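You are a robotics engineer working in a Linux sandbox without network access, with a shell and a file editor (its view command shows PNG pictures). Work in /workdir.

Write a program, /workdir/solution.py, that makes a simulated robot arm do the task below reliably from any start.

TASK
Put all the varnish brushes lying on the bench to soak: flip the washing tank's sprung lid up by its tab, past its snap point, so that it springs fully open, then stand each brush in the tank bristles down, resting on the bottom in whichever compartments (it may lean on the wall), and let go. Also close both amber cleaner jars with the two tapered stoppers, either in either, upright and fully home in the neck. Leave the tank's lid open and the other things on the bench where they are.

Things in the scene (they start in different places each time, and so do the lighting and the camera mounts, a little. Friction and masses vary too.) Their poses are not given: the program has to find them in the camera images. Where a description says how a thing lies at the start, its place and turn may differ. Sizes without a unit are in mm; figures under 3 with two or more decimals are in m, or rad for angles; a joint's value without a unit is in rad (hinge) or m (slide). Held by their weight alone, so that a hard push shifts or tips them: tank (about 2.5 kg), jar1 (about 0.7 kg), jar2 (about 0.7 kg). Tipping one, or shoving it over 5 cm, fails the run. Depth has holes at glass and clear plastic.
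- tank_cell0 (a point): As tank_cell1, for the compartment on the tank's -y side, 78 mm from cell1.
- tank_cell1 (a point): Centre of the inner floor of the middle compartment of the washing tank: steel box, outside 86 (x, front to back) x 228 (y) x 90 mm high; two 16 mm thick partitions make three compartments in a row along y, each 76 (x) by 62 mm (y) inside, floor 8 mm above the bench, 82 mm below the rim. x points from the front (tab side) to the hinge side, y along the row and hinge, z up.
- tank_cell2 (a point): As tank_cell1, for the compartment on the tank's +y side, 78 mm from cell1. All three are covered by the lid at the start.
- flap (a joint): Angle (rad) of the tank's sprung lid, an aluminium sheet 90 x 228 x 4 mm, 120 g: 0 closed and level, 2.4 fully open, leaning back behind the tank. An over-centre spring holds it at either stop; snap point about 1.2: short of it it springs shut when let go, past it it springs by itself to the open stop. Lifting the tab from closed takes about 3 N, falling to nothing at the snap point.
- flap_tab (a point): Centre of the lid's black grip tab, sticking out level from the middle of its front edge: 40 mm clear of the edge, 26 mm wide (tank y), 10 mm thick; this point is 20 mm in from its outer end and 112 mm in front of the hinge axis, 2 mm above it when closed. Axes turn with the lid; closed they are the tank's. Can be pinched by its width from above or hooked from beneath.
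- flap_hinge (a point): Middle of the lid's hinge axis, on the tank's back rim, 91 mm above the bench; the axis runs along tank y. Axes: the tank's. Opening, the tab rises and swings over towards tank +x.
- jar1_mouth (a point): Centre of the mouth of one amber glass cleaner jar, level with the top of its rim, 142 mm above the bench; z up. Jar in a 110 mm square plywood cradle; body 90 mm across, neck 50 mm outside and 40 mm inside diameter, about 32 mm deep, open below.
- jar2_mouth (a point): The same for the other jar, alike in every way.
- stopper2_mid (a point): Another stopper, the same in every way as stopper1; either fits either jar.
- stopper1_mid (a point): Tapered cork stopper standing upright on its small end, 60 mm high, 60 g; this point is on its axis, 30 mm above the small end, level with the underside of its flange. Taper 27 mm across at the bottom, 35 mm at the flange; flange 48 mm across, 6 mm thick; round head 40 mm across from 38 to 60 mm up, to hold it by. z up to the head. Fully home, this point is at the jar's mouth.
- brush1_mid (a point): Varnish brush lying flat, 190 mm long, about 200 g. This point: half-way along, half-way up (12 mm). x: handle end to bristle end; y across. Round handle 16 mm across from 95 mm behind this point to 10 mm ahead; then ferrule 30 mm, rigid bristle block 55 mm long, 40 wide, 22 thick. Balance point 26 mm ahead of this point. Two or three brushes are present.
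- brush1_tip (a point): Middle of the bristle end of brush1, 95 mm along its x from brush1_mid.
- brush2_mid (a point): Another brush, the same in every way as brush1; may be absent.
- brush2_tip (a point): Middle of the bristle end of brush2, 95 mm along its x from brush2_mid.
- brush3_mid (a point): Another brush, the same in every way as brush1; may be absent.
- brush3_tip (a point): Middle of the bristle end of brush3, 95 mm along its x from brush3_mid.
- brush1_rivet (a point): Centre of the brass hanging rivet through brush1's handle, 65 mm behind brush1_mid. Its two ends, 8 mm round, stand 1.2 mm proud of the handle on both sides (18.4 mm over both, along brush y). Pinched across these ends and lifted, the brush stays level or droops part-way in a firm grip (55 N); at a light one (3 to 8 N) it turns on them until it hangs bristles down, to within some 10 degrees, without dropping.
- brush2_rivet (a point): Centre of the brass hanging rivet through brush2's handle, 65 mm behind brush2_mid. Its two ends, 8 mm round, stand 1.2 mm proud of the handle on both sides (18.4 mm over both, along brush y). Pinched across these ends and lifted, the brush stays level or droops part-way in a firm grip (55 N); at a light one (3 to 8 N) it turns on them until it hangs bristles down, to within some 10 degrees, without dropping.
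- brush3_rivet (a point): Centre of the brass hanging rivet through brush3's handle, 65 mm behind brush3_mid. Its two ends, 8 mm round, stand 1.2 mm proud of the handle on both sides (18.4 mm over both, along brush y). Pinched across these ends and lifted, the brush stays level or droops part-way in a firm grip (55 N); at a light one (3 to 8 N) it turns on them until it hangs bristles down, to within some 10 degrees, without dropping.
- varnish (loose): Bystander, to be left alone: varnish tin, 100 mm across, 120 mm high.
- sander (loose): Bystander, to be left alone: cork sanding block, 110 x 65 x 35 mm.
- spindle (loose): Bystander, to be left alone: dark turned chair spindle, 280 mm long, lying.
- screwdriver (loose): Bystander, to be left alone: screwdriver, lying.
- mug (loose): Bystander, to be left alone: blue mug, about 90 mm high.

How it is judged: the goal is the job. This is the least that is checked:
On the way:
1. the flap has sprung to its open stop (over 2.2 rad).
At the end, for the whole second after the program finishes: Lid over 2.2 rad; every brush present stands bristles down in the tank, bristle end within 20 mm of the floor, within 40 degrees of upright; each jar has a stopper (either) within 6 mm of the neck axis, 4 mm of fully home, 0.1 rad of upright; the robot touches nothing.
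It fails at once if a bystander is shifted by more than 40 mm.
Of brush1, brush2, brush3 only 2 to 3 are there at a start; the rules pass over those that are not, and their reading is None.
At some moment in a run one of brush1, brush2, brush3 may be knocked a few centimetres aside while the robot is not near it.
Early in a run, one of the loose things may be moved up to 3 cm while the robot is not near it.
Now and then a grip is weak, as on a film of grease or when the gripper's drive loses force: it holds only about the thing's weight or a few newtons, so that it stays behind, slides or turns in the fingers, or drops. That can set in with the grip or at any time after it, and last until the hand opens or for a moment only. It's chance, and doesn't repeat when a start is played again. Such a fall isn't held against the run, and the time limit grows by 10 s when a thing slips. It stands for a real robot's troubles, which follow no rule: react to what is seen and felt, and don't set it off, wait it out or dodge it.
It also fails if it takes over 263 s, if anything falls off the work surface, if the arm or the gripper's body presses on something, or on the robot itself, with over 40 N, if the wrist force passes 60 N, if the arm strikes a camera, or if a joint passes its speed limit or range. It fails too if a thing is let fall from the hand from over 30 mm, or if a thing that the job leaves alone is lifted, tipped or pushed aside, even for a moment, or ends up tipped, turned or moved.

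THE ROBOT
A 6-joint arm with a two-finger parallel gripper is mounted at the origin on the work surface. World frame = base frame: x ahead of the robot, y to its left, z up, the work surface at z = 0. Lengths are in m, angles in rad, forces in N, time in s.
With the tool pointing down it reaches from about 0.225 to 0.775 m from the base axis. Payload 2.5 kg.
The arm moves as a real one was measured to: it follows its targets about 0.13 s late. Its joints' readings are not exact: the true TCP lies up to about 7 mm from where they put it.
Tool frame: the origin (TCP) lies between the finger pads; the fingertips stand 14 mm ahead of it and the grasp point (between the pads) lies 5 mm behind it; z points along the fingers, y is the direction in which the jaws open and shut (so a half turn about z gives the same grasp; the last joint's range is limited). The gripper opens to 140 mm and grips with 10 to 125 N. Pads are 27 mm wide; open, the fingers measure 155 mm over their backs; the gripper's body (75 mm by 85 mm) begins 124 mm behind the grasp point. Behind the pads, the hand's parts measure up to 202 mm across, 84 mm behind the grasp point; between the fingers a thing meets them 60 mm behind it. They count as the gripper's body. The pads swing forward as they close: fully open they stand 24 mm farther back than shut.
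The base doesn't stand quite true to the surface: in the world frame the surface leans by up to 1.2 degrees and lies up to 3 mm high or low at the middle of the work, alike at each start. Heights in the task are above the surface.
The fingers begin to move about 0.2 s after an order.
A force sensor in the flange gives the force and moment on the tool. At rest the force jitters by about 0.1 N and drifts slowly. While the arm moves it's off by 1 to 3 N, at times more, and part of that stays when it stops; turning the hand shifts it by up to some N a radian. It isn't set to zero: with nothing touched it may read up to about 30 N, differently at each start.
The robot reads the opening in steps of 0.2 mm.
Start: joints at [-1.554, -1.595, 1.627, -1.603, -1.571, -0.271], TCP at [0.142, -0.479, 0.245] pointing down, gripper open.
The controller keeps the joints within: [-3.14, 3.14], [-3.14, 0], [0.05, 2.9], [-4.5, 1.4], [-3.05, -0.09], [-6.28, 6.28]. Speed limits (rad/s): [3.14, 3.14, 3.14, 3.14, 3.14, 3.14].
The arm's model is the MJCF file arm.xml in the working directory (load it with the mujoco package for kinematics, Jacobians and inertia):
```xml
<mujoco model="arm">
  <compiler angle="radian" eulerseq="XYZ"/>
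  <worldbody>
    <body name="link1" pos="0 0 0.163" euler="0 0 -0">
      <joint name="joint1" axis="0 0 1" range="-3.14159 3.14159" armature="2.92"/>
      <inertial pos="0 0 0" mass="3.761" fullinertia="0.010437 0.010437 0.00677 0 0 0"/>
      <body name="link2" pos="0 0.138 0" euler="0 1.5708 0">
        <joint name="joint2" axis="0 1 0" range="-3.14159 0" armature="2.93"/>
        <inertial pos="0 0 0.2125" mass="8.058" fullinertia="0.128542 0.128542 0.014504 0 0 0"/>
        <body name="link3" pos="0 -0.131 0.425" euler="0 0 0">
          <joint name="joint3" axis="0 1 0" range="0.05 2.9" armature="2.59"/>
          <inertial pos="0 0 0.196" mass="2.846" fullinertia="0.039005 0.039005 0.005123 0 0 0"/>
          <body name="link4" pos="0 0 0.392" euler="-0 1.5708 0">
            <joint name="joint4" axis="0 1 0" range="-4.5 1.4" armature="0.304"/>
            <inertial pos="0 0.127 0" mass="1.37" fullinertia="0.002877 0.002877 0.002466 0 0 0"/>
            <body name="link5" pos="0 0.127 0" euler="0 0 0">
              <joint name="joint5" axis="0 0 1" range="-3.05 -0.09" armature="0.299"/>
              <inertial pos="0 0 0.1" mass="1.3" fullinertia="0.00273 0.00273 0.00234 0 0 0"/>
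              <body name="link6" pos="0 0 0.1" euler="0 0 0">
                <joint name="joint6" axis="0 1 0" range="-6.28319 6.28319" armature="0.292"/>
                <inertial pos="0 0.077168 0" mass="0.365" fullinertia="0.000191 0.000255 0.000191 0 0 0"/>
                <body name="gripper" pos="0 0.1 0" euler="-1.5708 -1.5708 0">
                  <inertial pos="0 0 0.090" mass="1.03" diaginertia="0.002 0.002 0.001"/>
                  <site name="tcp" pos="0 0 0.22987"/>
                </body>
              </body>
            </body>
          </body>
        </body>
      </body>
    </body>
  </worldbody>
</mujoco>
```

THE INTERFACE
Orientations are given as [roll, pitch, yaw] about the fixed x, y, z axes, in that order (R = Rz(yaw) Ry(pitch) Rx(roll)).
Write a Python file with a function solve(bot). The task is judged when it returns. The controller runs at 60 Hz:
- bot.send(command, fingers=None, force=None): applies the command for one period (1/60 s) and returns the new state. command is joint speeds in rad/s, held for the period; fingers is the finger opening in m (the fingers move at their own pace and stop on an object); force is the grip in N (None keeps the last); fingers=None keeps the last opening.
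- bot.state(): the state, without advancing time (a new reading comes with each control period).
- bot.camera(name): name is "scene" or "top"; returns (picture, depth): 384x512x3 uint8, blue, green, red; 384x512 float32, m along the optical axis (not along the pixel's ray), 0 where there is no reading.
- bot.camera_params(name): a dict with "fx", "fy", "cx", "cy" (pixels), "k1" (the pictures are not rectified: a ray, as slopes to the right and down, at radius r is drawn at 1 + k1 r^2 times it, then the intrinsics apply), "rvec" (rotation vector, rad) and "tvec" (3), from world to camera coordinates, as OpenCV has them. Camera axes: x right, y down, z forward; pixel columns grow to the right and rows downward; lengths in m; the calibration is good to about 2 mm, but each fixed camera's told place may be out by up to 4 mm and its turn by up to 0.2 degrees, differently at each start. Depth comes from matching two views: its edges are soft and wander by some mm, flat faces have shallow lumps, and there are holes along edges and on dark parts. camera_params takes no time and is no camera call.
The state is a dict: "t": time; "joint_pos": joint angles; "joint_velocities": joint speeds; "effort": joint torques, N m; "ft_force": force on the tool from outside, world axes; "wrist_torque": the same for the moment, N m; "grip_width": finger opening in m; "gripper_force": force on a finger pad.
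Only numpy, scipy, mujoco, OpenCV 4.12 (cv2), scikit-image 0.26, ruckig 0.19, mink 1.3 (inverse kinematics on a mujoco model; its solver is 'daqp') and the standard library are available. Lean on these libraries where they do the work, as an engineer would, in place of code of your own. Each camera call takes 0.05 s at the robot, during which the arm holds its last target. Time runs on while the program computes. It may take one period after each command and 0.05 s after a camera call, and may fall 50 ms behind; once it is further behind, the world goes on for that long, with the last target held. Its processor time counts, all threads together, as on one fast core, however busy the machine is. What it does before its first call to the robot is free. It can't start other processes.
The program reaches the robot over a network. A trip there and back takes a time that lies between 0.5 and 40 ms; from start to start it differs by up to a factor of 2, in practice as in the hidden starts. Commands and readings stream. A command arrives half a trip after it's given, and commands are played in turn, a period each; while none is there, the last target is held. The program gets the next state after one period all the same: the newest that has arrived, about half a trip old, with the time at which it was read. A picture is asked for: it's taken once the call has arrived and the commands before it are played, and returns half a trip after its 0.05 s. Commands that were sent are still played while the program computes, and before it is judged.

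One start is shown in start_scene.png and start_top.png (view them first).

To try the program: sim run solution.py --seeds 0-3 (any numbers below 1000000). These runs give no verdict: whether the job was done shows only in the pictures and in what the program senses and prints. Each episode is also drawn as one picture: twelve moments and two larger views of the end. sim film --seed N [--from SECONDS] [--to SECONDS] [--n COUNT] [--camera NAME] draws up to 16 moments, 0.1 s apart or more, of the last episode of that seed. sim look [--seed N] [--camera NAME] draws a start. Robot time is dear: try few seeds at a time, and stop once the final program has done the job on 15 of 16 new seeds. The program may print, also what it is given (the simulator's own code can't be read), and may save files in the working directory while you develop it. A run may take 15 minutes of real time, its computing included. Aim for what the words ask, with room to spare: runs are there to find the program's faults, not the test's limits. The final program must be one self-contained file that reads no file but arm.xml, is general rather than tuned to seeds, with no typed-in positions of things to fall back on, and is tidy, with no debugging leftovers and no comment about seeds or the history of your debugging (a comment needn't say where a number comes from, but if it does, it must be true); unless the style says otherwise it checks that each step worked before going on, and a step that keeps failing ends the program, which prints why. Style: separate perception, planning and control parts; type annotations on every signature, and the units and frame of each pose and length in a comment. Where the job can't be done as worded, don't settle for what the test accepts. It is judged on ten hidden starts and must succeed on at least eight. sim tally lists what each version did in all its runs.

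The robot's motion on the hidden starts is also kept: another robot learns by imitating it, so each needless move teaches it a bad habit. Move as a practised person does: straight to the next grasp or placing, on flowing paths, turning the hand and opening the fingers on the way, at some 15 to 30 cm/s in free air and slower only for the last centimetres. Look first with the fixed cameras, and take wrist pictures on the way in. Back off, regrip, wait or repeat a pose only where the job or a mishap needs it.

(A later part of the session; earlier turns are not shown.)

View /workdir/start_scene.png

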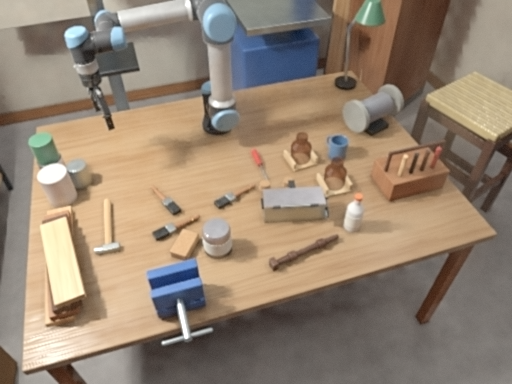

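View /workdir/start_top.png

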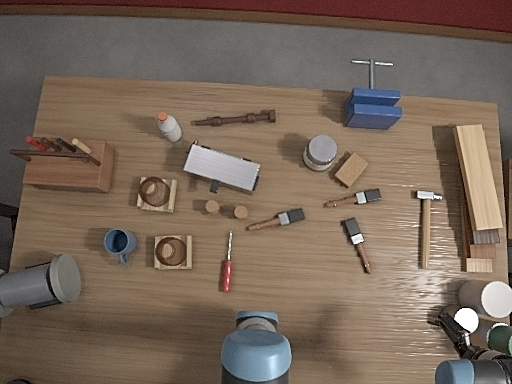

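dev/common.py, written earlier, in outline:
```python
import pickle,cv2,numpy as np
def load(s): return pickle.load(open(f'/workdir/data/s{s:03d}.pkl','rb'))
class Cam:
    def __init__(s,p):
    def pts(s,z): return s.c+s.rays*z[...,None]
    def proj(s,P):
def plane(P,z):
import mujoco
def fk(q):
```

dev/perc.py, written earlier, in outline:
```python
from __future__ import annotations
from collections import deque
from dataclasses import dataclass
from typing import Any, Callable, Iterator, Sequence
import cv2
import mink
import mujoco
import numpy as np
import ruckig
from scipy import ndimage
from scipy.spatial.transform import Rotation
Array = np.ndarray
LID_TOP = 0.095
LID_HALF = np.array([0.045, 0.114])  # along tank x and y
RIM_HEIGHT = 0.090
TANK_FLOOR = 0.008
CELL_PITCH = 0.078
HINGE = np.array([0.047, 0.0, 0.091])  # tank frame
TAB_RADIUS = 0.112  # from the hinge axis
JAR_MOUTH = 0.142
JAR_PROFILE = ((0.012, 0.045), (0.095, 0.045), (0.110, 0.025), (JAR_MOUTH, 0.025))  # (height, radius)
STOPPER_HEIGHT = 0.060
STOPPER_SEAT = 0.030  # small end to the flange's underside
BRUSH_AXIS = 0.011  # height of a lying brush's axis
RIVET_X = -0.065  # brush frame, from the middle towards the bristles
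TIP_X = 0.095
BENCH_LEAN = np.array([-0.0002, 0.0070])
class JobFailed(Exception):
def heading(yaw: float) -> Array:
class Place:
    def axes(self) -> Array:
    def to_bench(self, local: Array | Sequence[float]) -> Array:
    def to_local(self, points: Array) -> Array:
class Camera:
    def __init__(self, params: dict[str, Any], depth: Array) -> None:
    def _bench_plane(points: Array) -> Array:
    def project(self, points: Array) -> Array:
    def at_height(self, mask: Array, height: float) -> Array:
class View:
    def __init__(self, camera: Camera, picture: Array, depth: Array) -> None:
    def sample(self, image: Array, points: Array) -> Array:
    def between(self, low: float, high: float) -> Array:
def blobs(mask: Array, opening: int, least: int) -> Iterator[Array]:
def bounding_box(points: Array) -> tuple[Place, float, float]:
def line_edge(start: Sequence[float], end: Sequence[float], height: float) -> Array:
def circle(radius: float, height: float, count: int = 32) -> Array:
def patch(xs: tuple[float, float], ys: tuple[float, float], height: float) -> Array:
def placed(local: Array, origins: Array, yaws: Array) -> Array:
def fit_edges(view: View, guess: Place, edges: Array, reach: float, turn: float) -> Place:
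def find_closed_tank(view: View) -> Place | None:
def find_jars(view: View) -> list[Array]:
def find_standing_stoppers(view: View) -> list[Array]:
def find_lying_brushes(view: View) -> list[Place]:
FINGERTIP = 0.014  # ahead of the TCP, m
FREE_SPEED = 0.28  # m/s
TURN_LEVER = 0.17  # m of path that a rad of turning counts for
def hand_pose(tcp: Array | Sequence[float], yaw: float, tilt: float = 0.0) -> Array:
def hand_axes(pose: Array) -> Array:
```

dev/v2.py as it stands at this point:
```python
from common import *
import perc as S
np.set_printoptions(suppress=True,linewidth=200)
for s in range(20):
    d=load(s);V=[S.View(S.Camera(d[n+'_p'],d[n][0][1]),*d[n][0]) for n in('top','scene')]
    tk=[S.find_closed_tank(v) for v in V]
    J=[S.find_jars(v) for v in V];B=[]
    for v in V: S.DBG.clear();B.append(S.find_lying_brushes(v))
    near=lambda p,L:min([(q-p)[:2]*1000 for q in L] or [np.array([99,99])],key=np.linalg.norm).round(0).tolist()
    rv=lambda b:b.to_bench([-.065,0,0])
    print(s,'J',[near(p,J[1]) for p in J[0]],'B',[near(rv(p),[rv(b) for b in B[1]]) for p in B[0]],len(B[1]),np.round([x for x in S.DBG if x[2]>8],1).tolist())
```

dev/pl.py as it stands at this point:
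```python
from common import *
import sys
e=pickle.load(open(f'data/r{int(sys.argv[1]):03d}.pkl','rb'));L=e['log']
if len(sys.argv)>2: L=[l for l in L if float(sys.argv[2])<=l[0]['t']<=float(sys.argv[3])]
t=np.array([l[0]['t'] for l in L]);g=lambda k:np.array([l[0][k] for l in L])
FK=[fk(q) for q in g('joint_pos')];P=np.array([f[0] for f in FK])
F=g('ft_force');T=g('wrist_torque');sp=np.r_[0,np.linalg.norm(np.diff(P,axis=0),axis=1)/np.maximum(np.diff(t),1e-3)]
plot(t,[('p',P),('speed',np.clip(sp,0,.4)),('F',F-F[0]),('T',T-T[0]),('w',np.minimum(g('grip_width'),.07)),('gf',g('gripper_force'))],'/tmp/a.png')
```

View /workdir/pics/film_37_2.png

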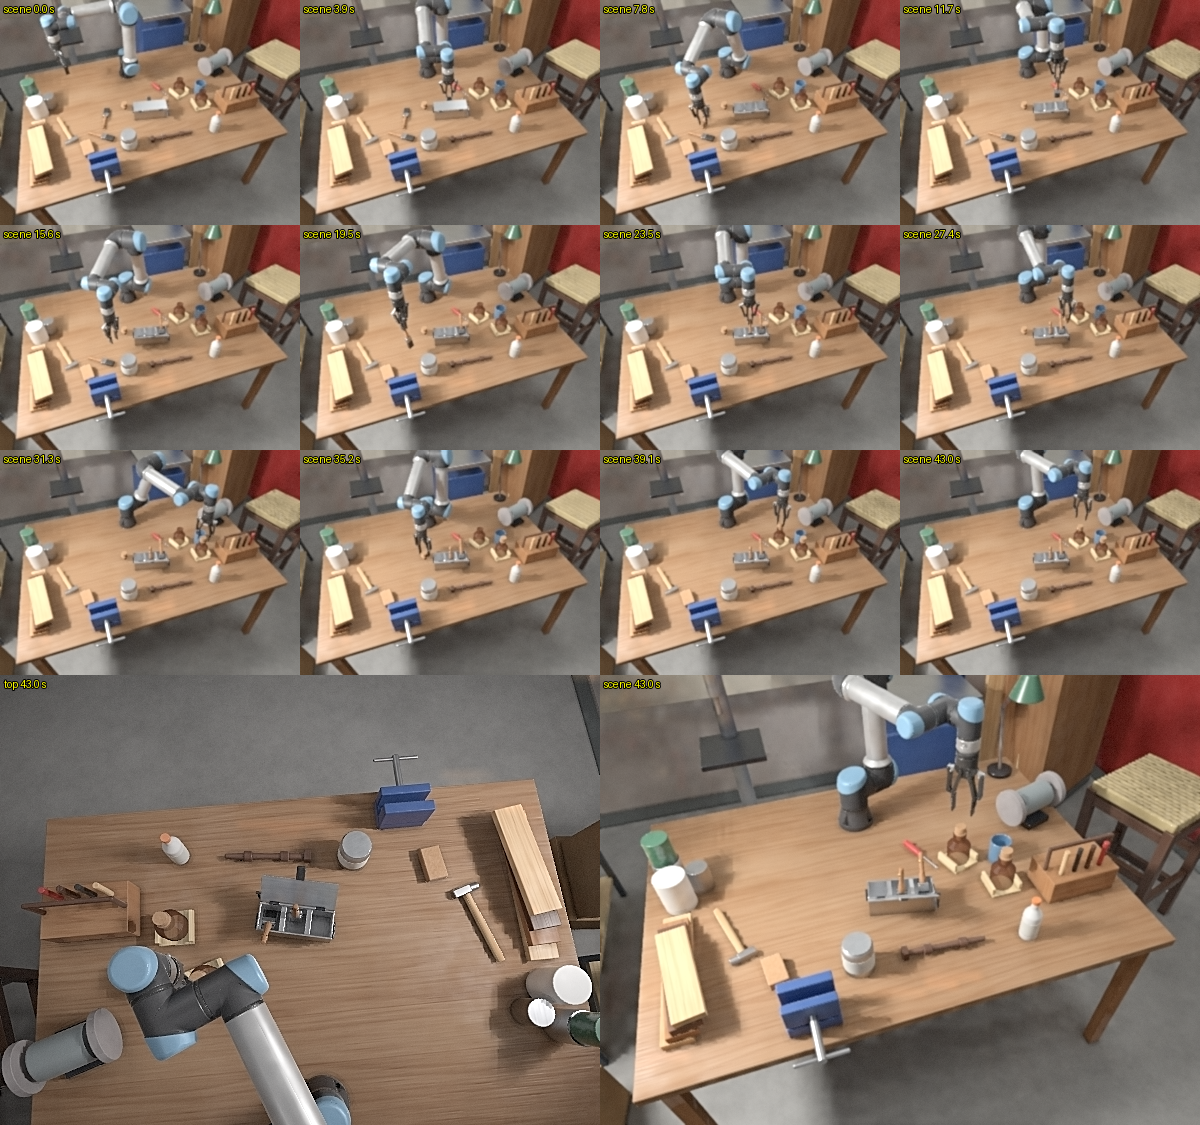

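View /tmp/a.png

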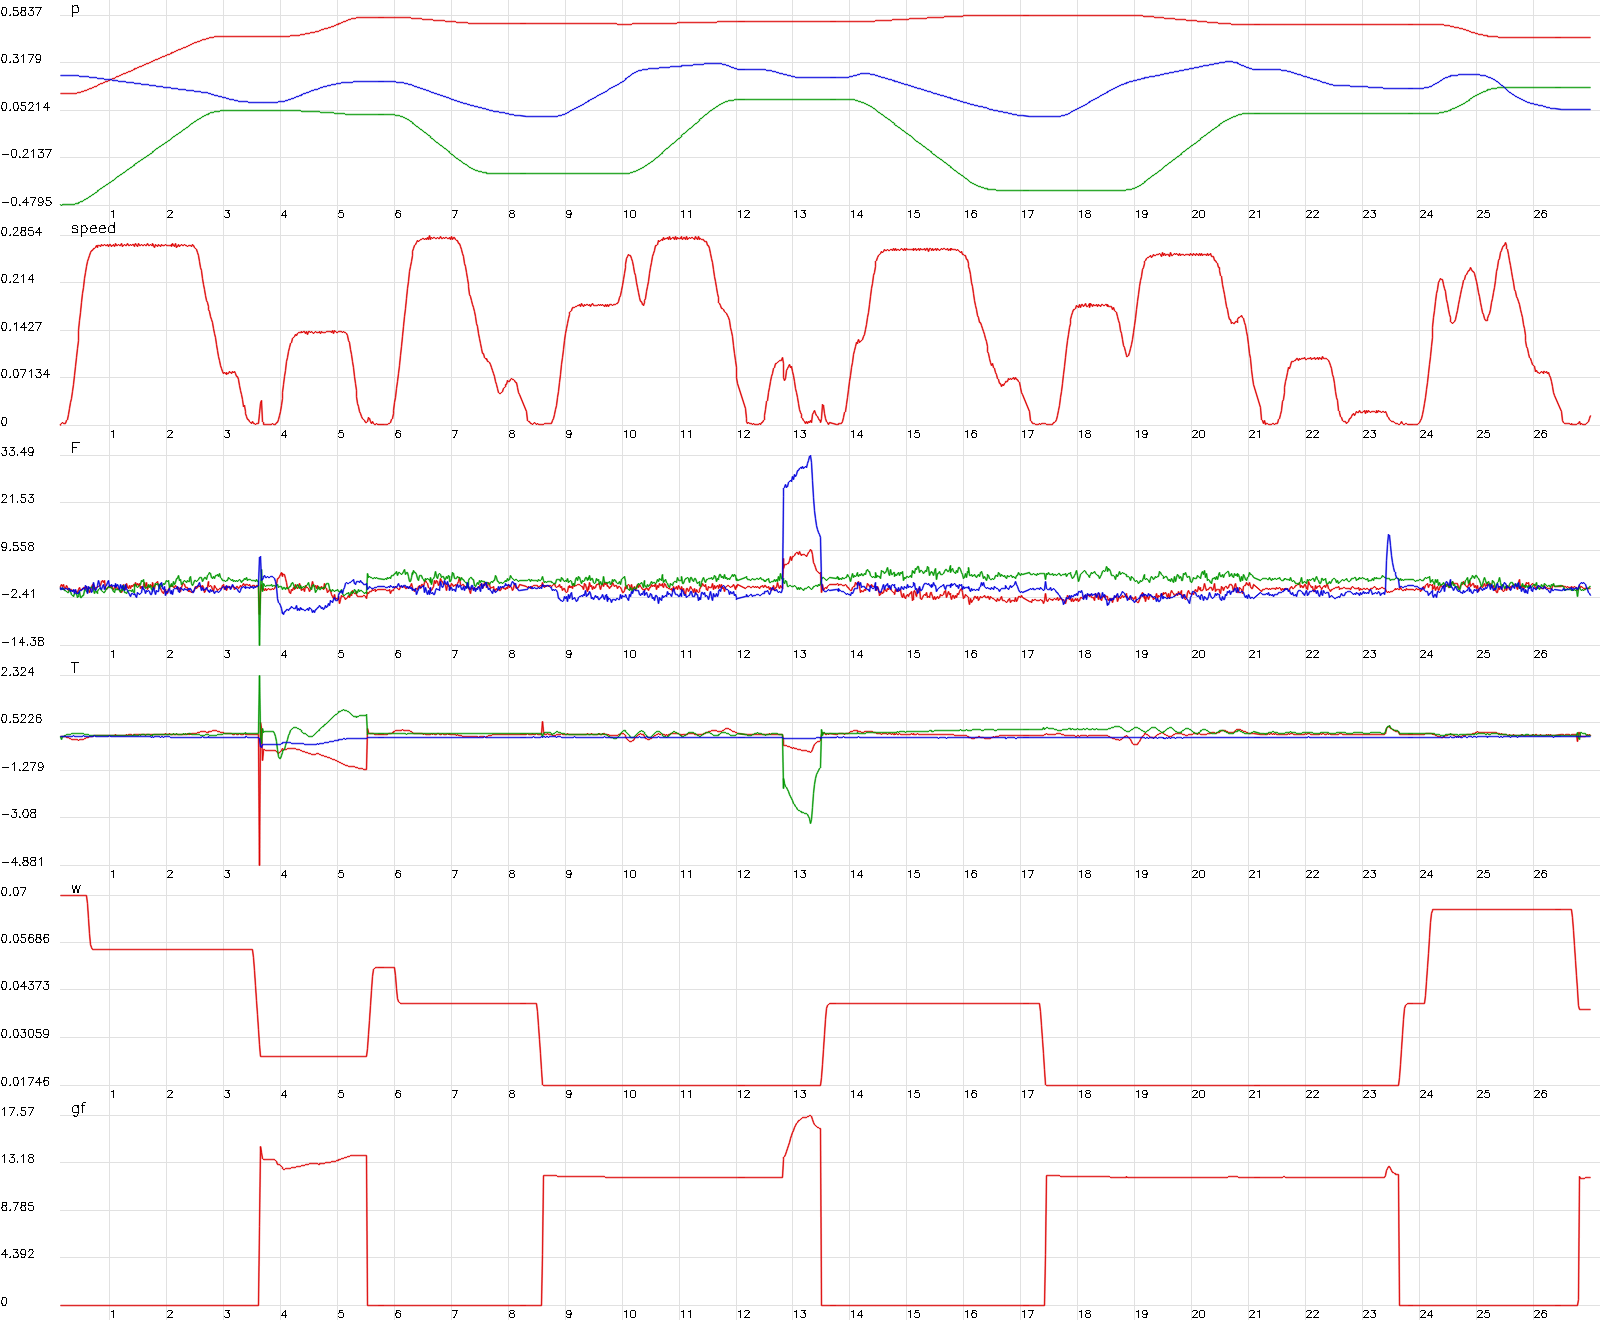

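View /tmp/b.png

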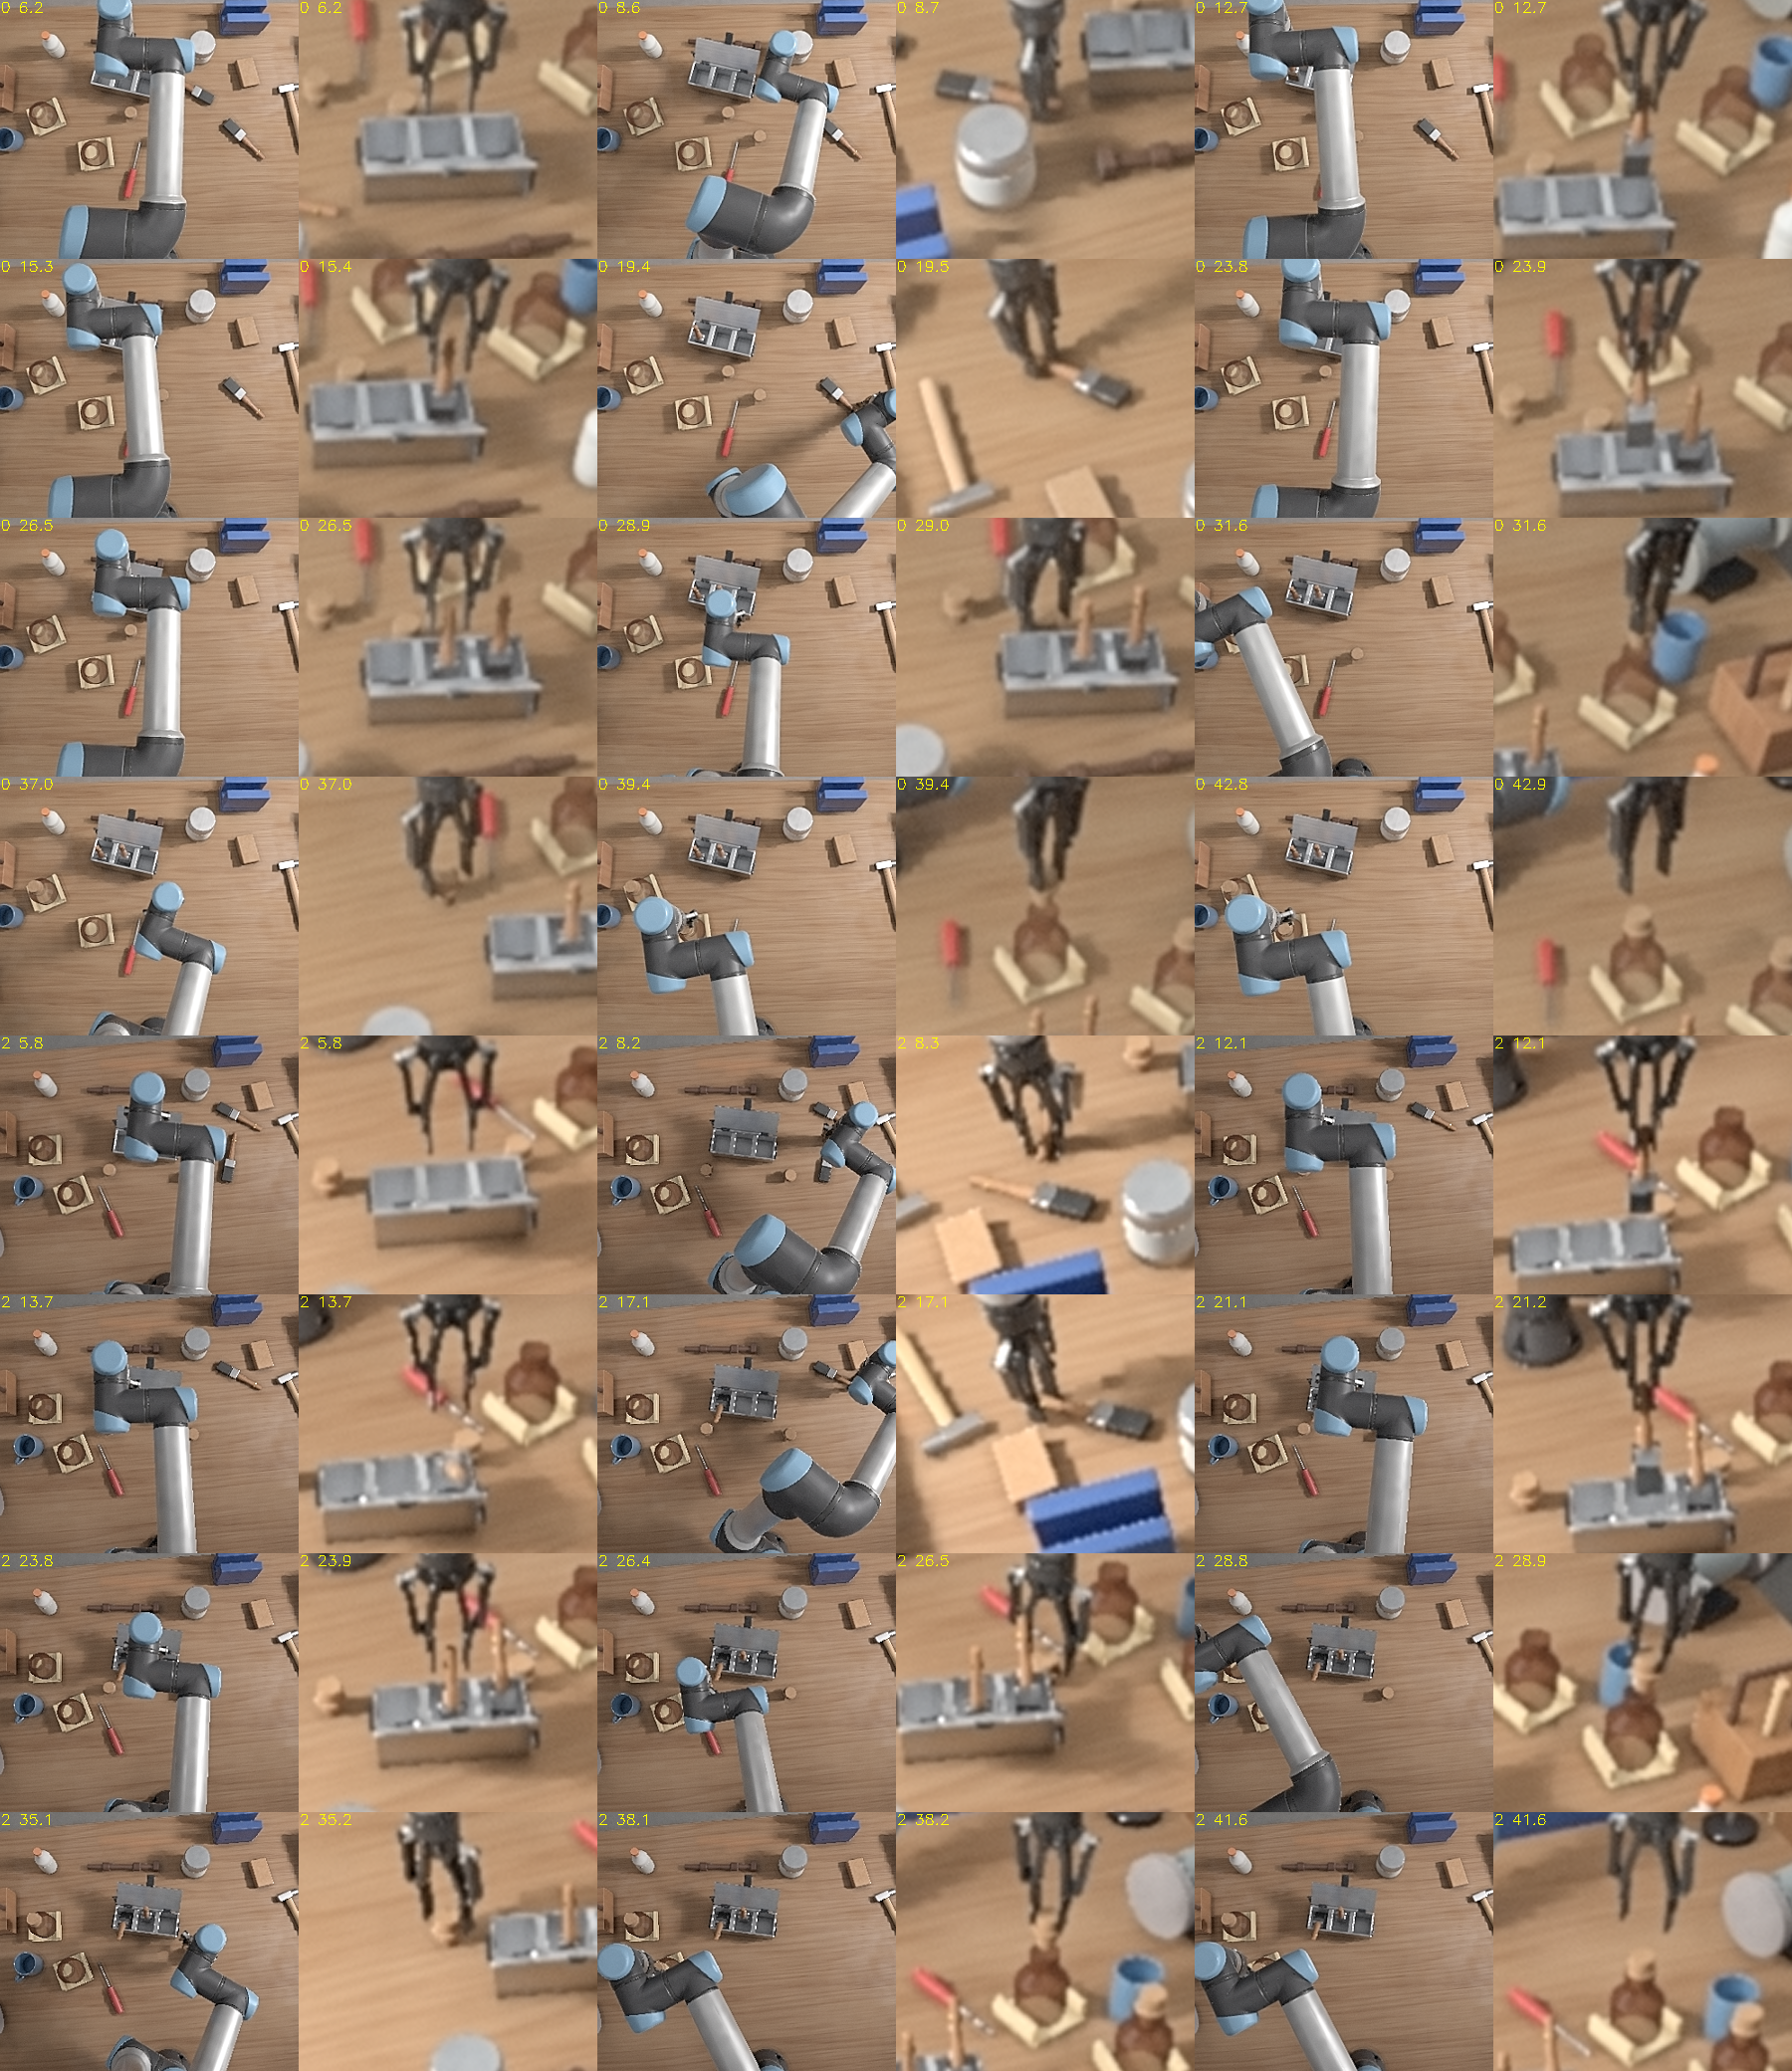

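```bash
cd /workdir; cat > dev/v2.py <<'E'
from common import *
import perc as S
rows=[]
for sd in(0,2):
    e=pickle.load(open(f'data/r{sd:03d}.pkl','rb'));cam=S.Camera(e['P']['scene'],e['pics'][1][2][1])
    for n,s,pic in e['pics']:
        p,r=fk(s['joint_pos'])
        if n!='scene' or not .26<p[2]<.3: continue
        v=S.View(cam,*pic);L=(v.points-p)@r;m=v.valid&(abs(L[...,1])<.05)&(abs(L[...,0])<.12)&(L[...,2]>-.05)&(L[...,2]<.25)
        im=np.full((600,480,3),255,np.uint8)
        for x in range(0,480,20): cv2.line(im,(x,0),(x,600),(230,)*3 if x!=240 else (0,0,0))
        for q,c in zip(L[m],v.colour[m]):
            if abs(q[1])<.02: cv2.circle(im,(int(240+q[0]*2000),int(100+q[2]*2000)),3,c.tolist(),-1)
        u,w=cam.project(p-[0,0,.1]).astype(int);sl=np.s_[w-30:w+30,u-24:u+24]
        hh=cv2.applyColorMap(np.clip(v.height/.3*255,0,255).astype(np.uint8),cv2.COLORMAP_TURBO);hh[v.holes]=0
        rows.append(np.vstack([im,cv2.resize(np.hstack([pic[0][sl],hh[sl]]),None,fx=5,fy=5,interpolation=cv2.INTER_NEAREST)]));print(r[:,0].round(2))
cv2.imwrite('/tmp/b.png',np.hstack(rows))
E
python dev/v2.py; python dev/pl.py 2 17 24
```

View /tmp/b.png

View /tmp/a.png

```text
[ 0.97 -0.24  0.  ]
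[ 0.97 -0.24  0.  ]
[ 0.98 -0.21  0.01]
[ 0.98 -0.2   0.01]
```

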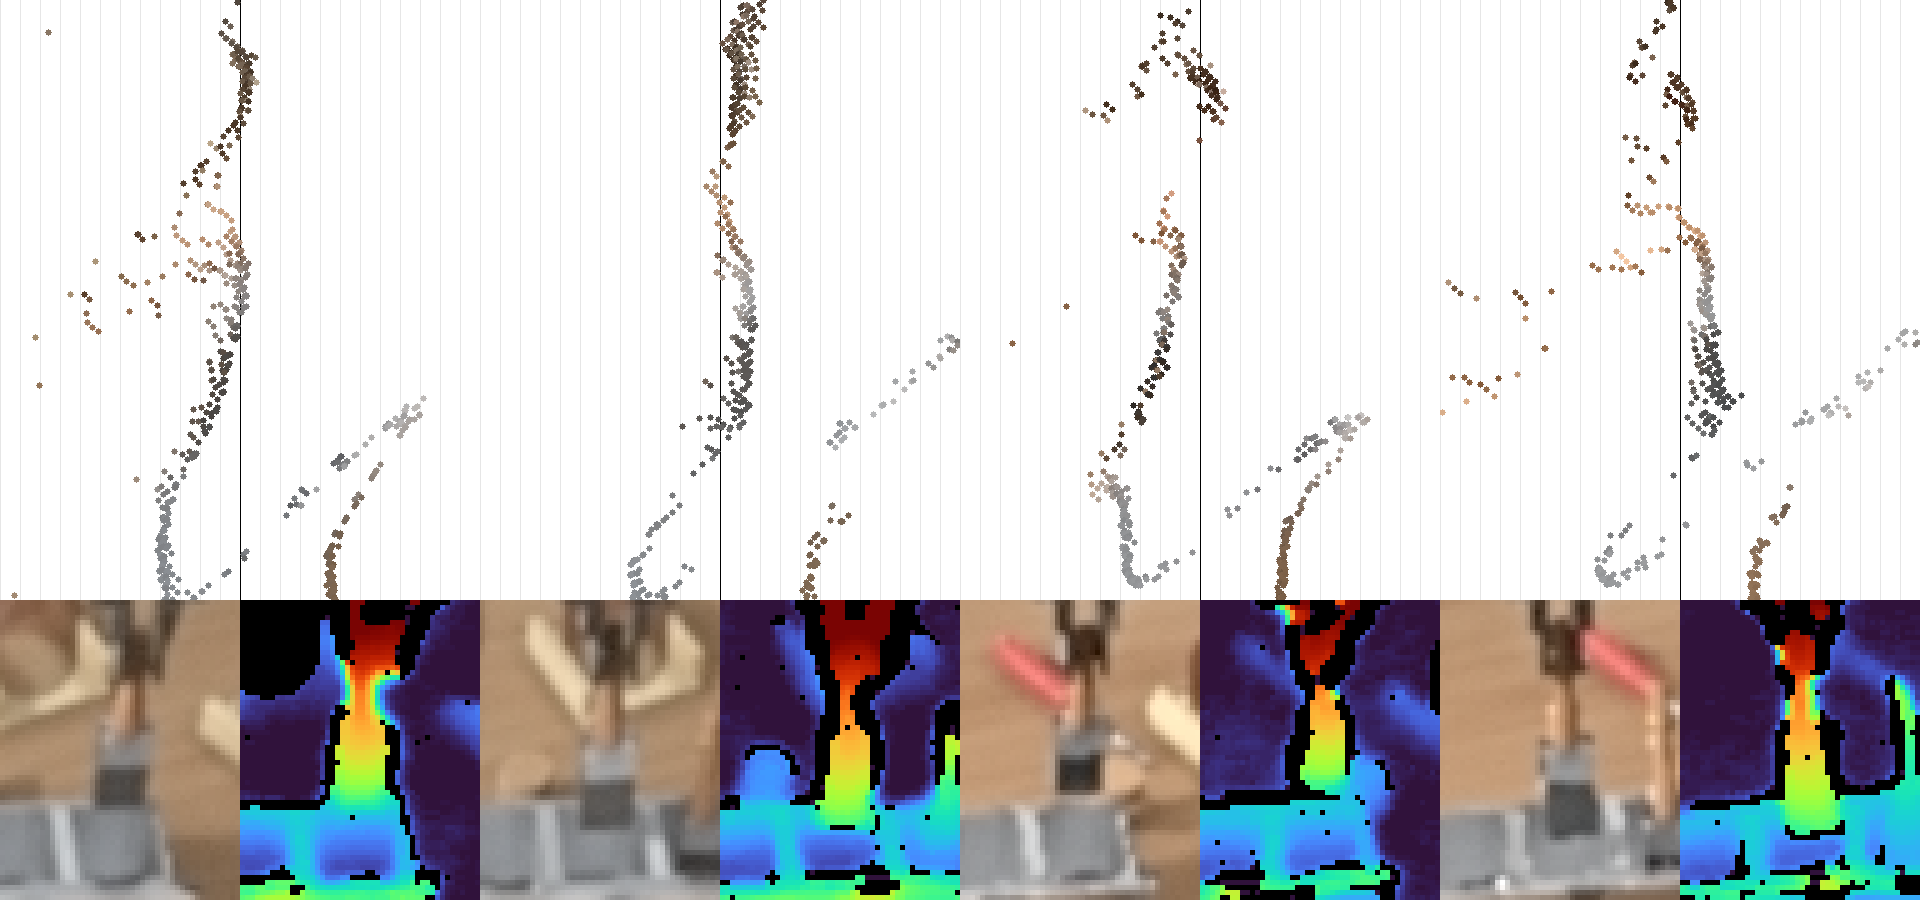

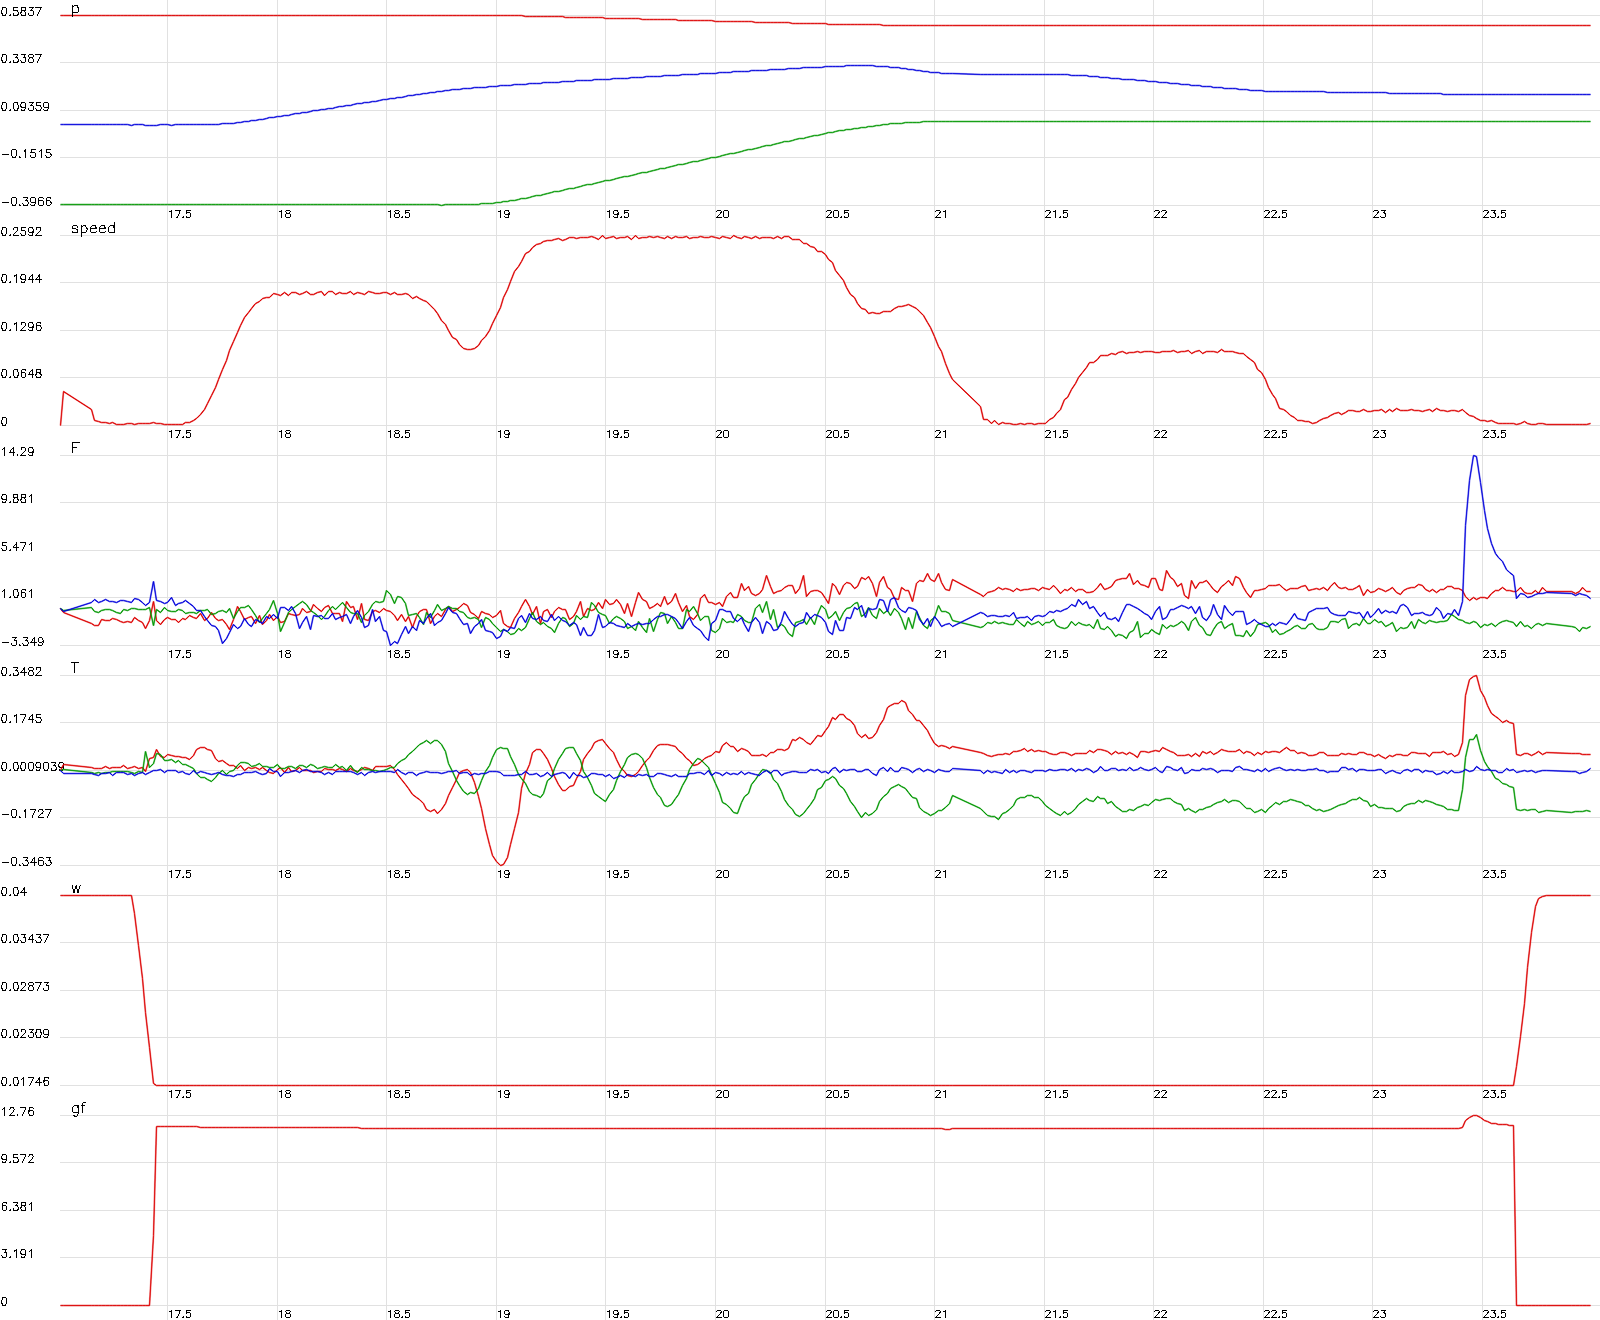

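```bash
cd /workdir; cat > dev/v2.py <<'E'
from common import *
import perc as S
np.set_printoptions(suppress=True,linewidth=200)
x,y=S.LID_HALF;L=S.LID_TOP;le=S.line_edge
edges=np.vstack([le((-x, -y), (-x, y), L), le((x, -y), (x, y), L),le((-x, -y), (x, -y), L), le((-x, y), (x, y), L)])
for s in range(20):
    d=load(s);V=[S.View(S.Camera(d[n+'_p'],d[n][0][1]),*d[n][0]) for n in('top','scene')]
    tk=S.find_closed_tank(V[0]);t2=S.fit_edges(V[1],tk,edges,.01,0)
    J=[S.find_jars(v) for v in V]
    near=lambda p,L:min([(q-p)[:2]*1000 for q in L] or [np.array([99,99])],key=np.linalg.norm).round(0).tolist()
    pa=S.patch((-.025,.025),(-.09,.09),L)
    m=V[0].valid&(V[0].points[...,0]>.27)
    cl=[]
    o=V[0].points[::2,::2][(V[0].valid&V[0].between(.008,.225))[::2,::2]].astype(float)
    for b in S.find_lying_brushes(V[0]): cl.append(S.clearance(S.hand_pose([*b.to_bench([-.065,0,0])[:2],.0165],b.yaw),.04,S.without(o,b,(-.11,.11),.022)))
    print(s,((t2.pos-tk.pos)*1e3).round(1)[:2],'J',[near(p,J[1]) for p in J[0]],'lid h',[round(float(v.sample(v.height,t.to_bench(pa)).mean())*1e3,1) for v,t in zip(V,(tk,t2))],'max',V[0].height[m].max().round(3),np.round(np.array(cl)*1e3))
rows=[]
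for sd in(0,2):
    e=pickle.load(open(f'data/r{sd:03d}.pkl','rb'));row=[]
    for i,n in enumerate(('top','scene')):
        cam=S.Camera(e['P'][n],e['pics'][i][2][1]);pic=e['pics'][i-2][2];v=S.View(cam,*pic)
        u,w=cam.project(np.array([.55,.24,.1])).astype(int);sl=np.s_[w-55:w+55,u-85:u+85]
        hh=cv2.applyColorMap(np.clip(v.height/.22*255,0,255).astype(np.uint8),cv2.COLORMAP_TURBO);hh[v.holes]=0
        rows.append(cv2.resize(np.hstack([pic[0][sl],hh[sl]]),None,fx=4,fy=4,interpolation=cv2.INTER_NEAREST))
cv2.imwrite('/tmp/b.png',np.vstack(rows))
E
python dev/v2.py
```

View /tmp/b.png

```text
0 [-0.4  0. ] J [[-7.0, 3.0], [-3.0, 3.0]] lid h [97.0, 97.1] max 0.2 [30. 50.]
1 [ 0.  -2.8] J [[-6.0, 3.0], [-6.0, 2.0]] lid h [96.6, 95.8] max 0.2 [18. 48.]
2 [-1.2 -1.7] J [[-4.0, -1.0], [-6.0, 3.0]] lid h [95.9, 96.1] max 0.2 [24. 50.]
3 [-0.6 -4.5] J [[-2.0, -4.0], [-4.0, -0.0]] lid h [96.3, 94.9] max 0.198 [19. 33. 47.]
4 [-0.6 -1.8] J [[-8.0, 1.0], [-8.0, 1.0]] lid h [96.0, 95.9] max 0.199 [13. 50. 44.]
5 [ 4.  -3.2] J [[-3.0, 3.0], [-5.0, 3.0]] lid h [96.2, 95.3] max 0.199 [39. 50. 33.]
6 [ 5.  -3.8] J [[3.0, -4.0], [3.0, -3.0]] lid h [96.5, 96.3] max 0.198 [35. 10. 46.]
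7 [11.2 -0.5] J [[7.0, 2.0], [7.0, 4.0]] lid h [95.8, 94.0] max 0.199 [27. 50.]
8 [0.4 5. ] J [[-3.0, 8.0], [-1.0, 6.0]] lid h [95.7, 97.0] max 0.2 [50. 47.]
9 [ 0.  -7.3] J [[-6.0, -1.0], [-6.0, -1.0]] lid h [96.5, 96.5] max 0.202 [20. 16. 50.]
10 [2.2 5.5] J [[99, 99], [99, 99]] lid h [95.9, 93.8] max 0.2 [50. 31.]
11 [-2.8 -2.8] J [[-7.0, 2.0], [-5.0, -1.0]] lid h [97.4, 93.7] max 0.2 [42. 45. 26.]
12 [1. 1.] J [[-5.0, 9.0], [-7.0, 9.0]] lid h [95.4, 96.2] max 0.197 [37. 50.]
13 [ 1.  -3.8] J [[-5.0, 4.0], [-6.0, 3.0]] lid h [96.3, 95.4] max 0.198 [49. 50. 23.]
14 [ 2.2 -9.5] J [[99, 99], [99, 99]] lid h [95.7, 97.5] max 0.202 [21. 45. 50.]
15 [ 7.2 -6. ] J [[1.0, 1.0], [-0.0, 2.0]] lid h [95.5, 94.6] max 0.202 [14. 50. 33.]
16 [7.2 0.5] J [[1.0, 7.0], [6.0, 6.0]] lid h [96.1, 94.9] max 0.2 [23. 32. 49.]
17 [ 2.3 -3.8] J [[-0.0, 1.0], [-2.0, -0.0]] lid h [95.9, 96.2] max 0.197 [50. 32.]
18 [ 9. -1.] J [[5.0, 3.0], [3.0, 6.0]] lid h [95.2, 94.6] max 0.199 [33. 50. 23.]
19 [-0.4 -3.7] J [[-5.0, 2.0], [-6.0, 2.0]] lid h [94.8, 95.9] max 0.2 [20. 46. 50.]
```

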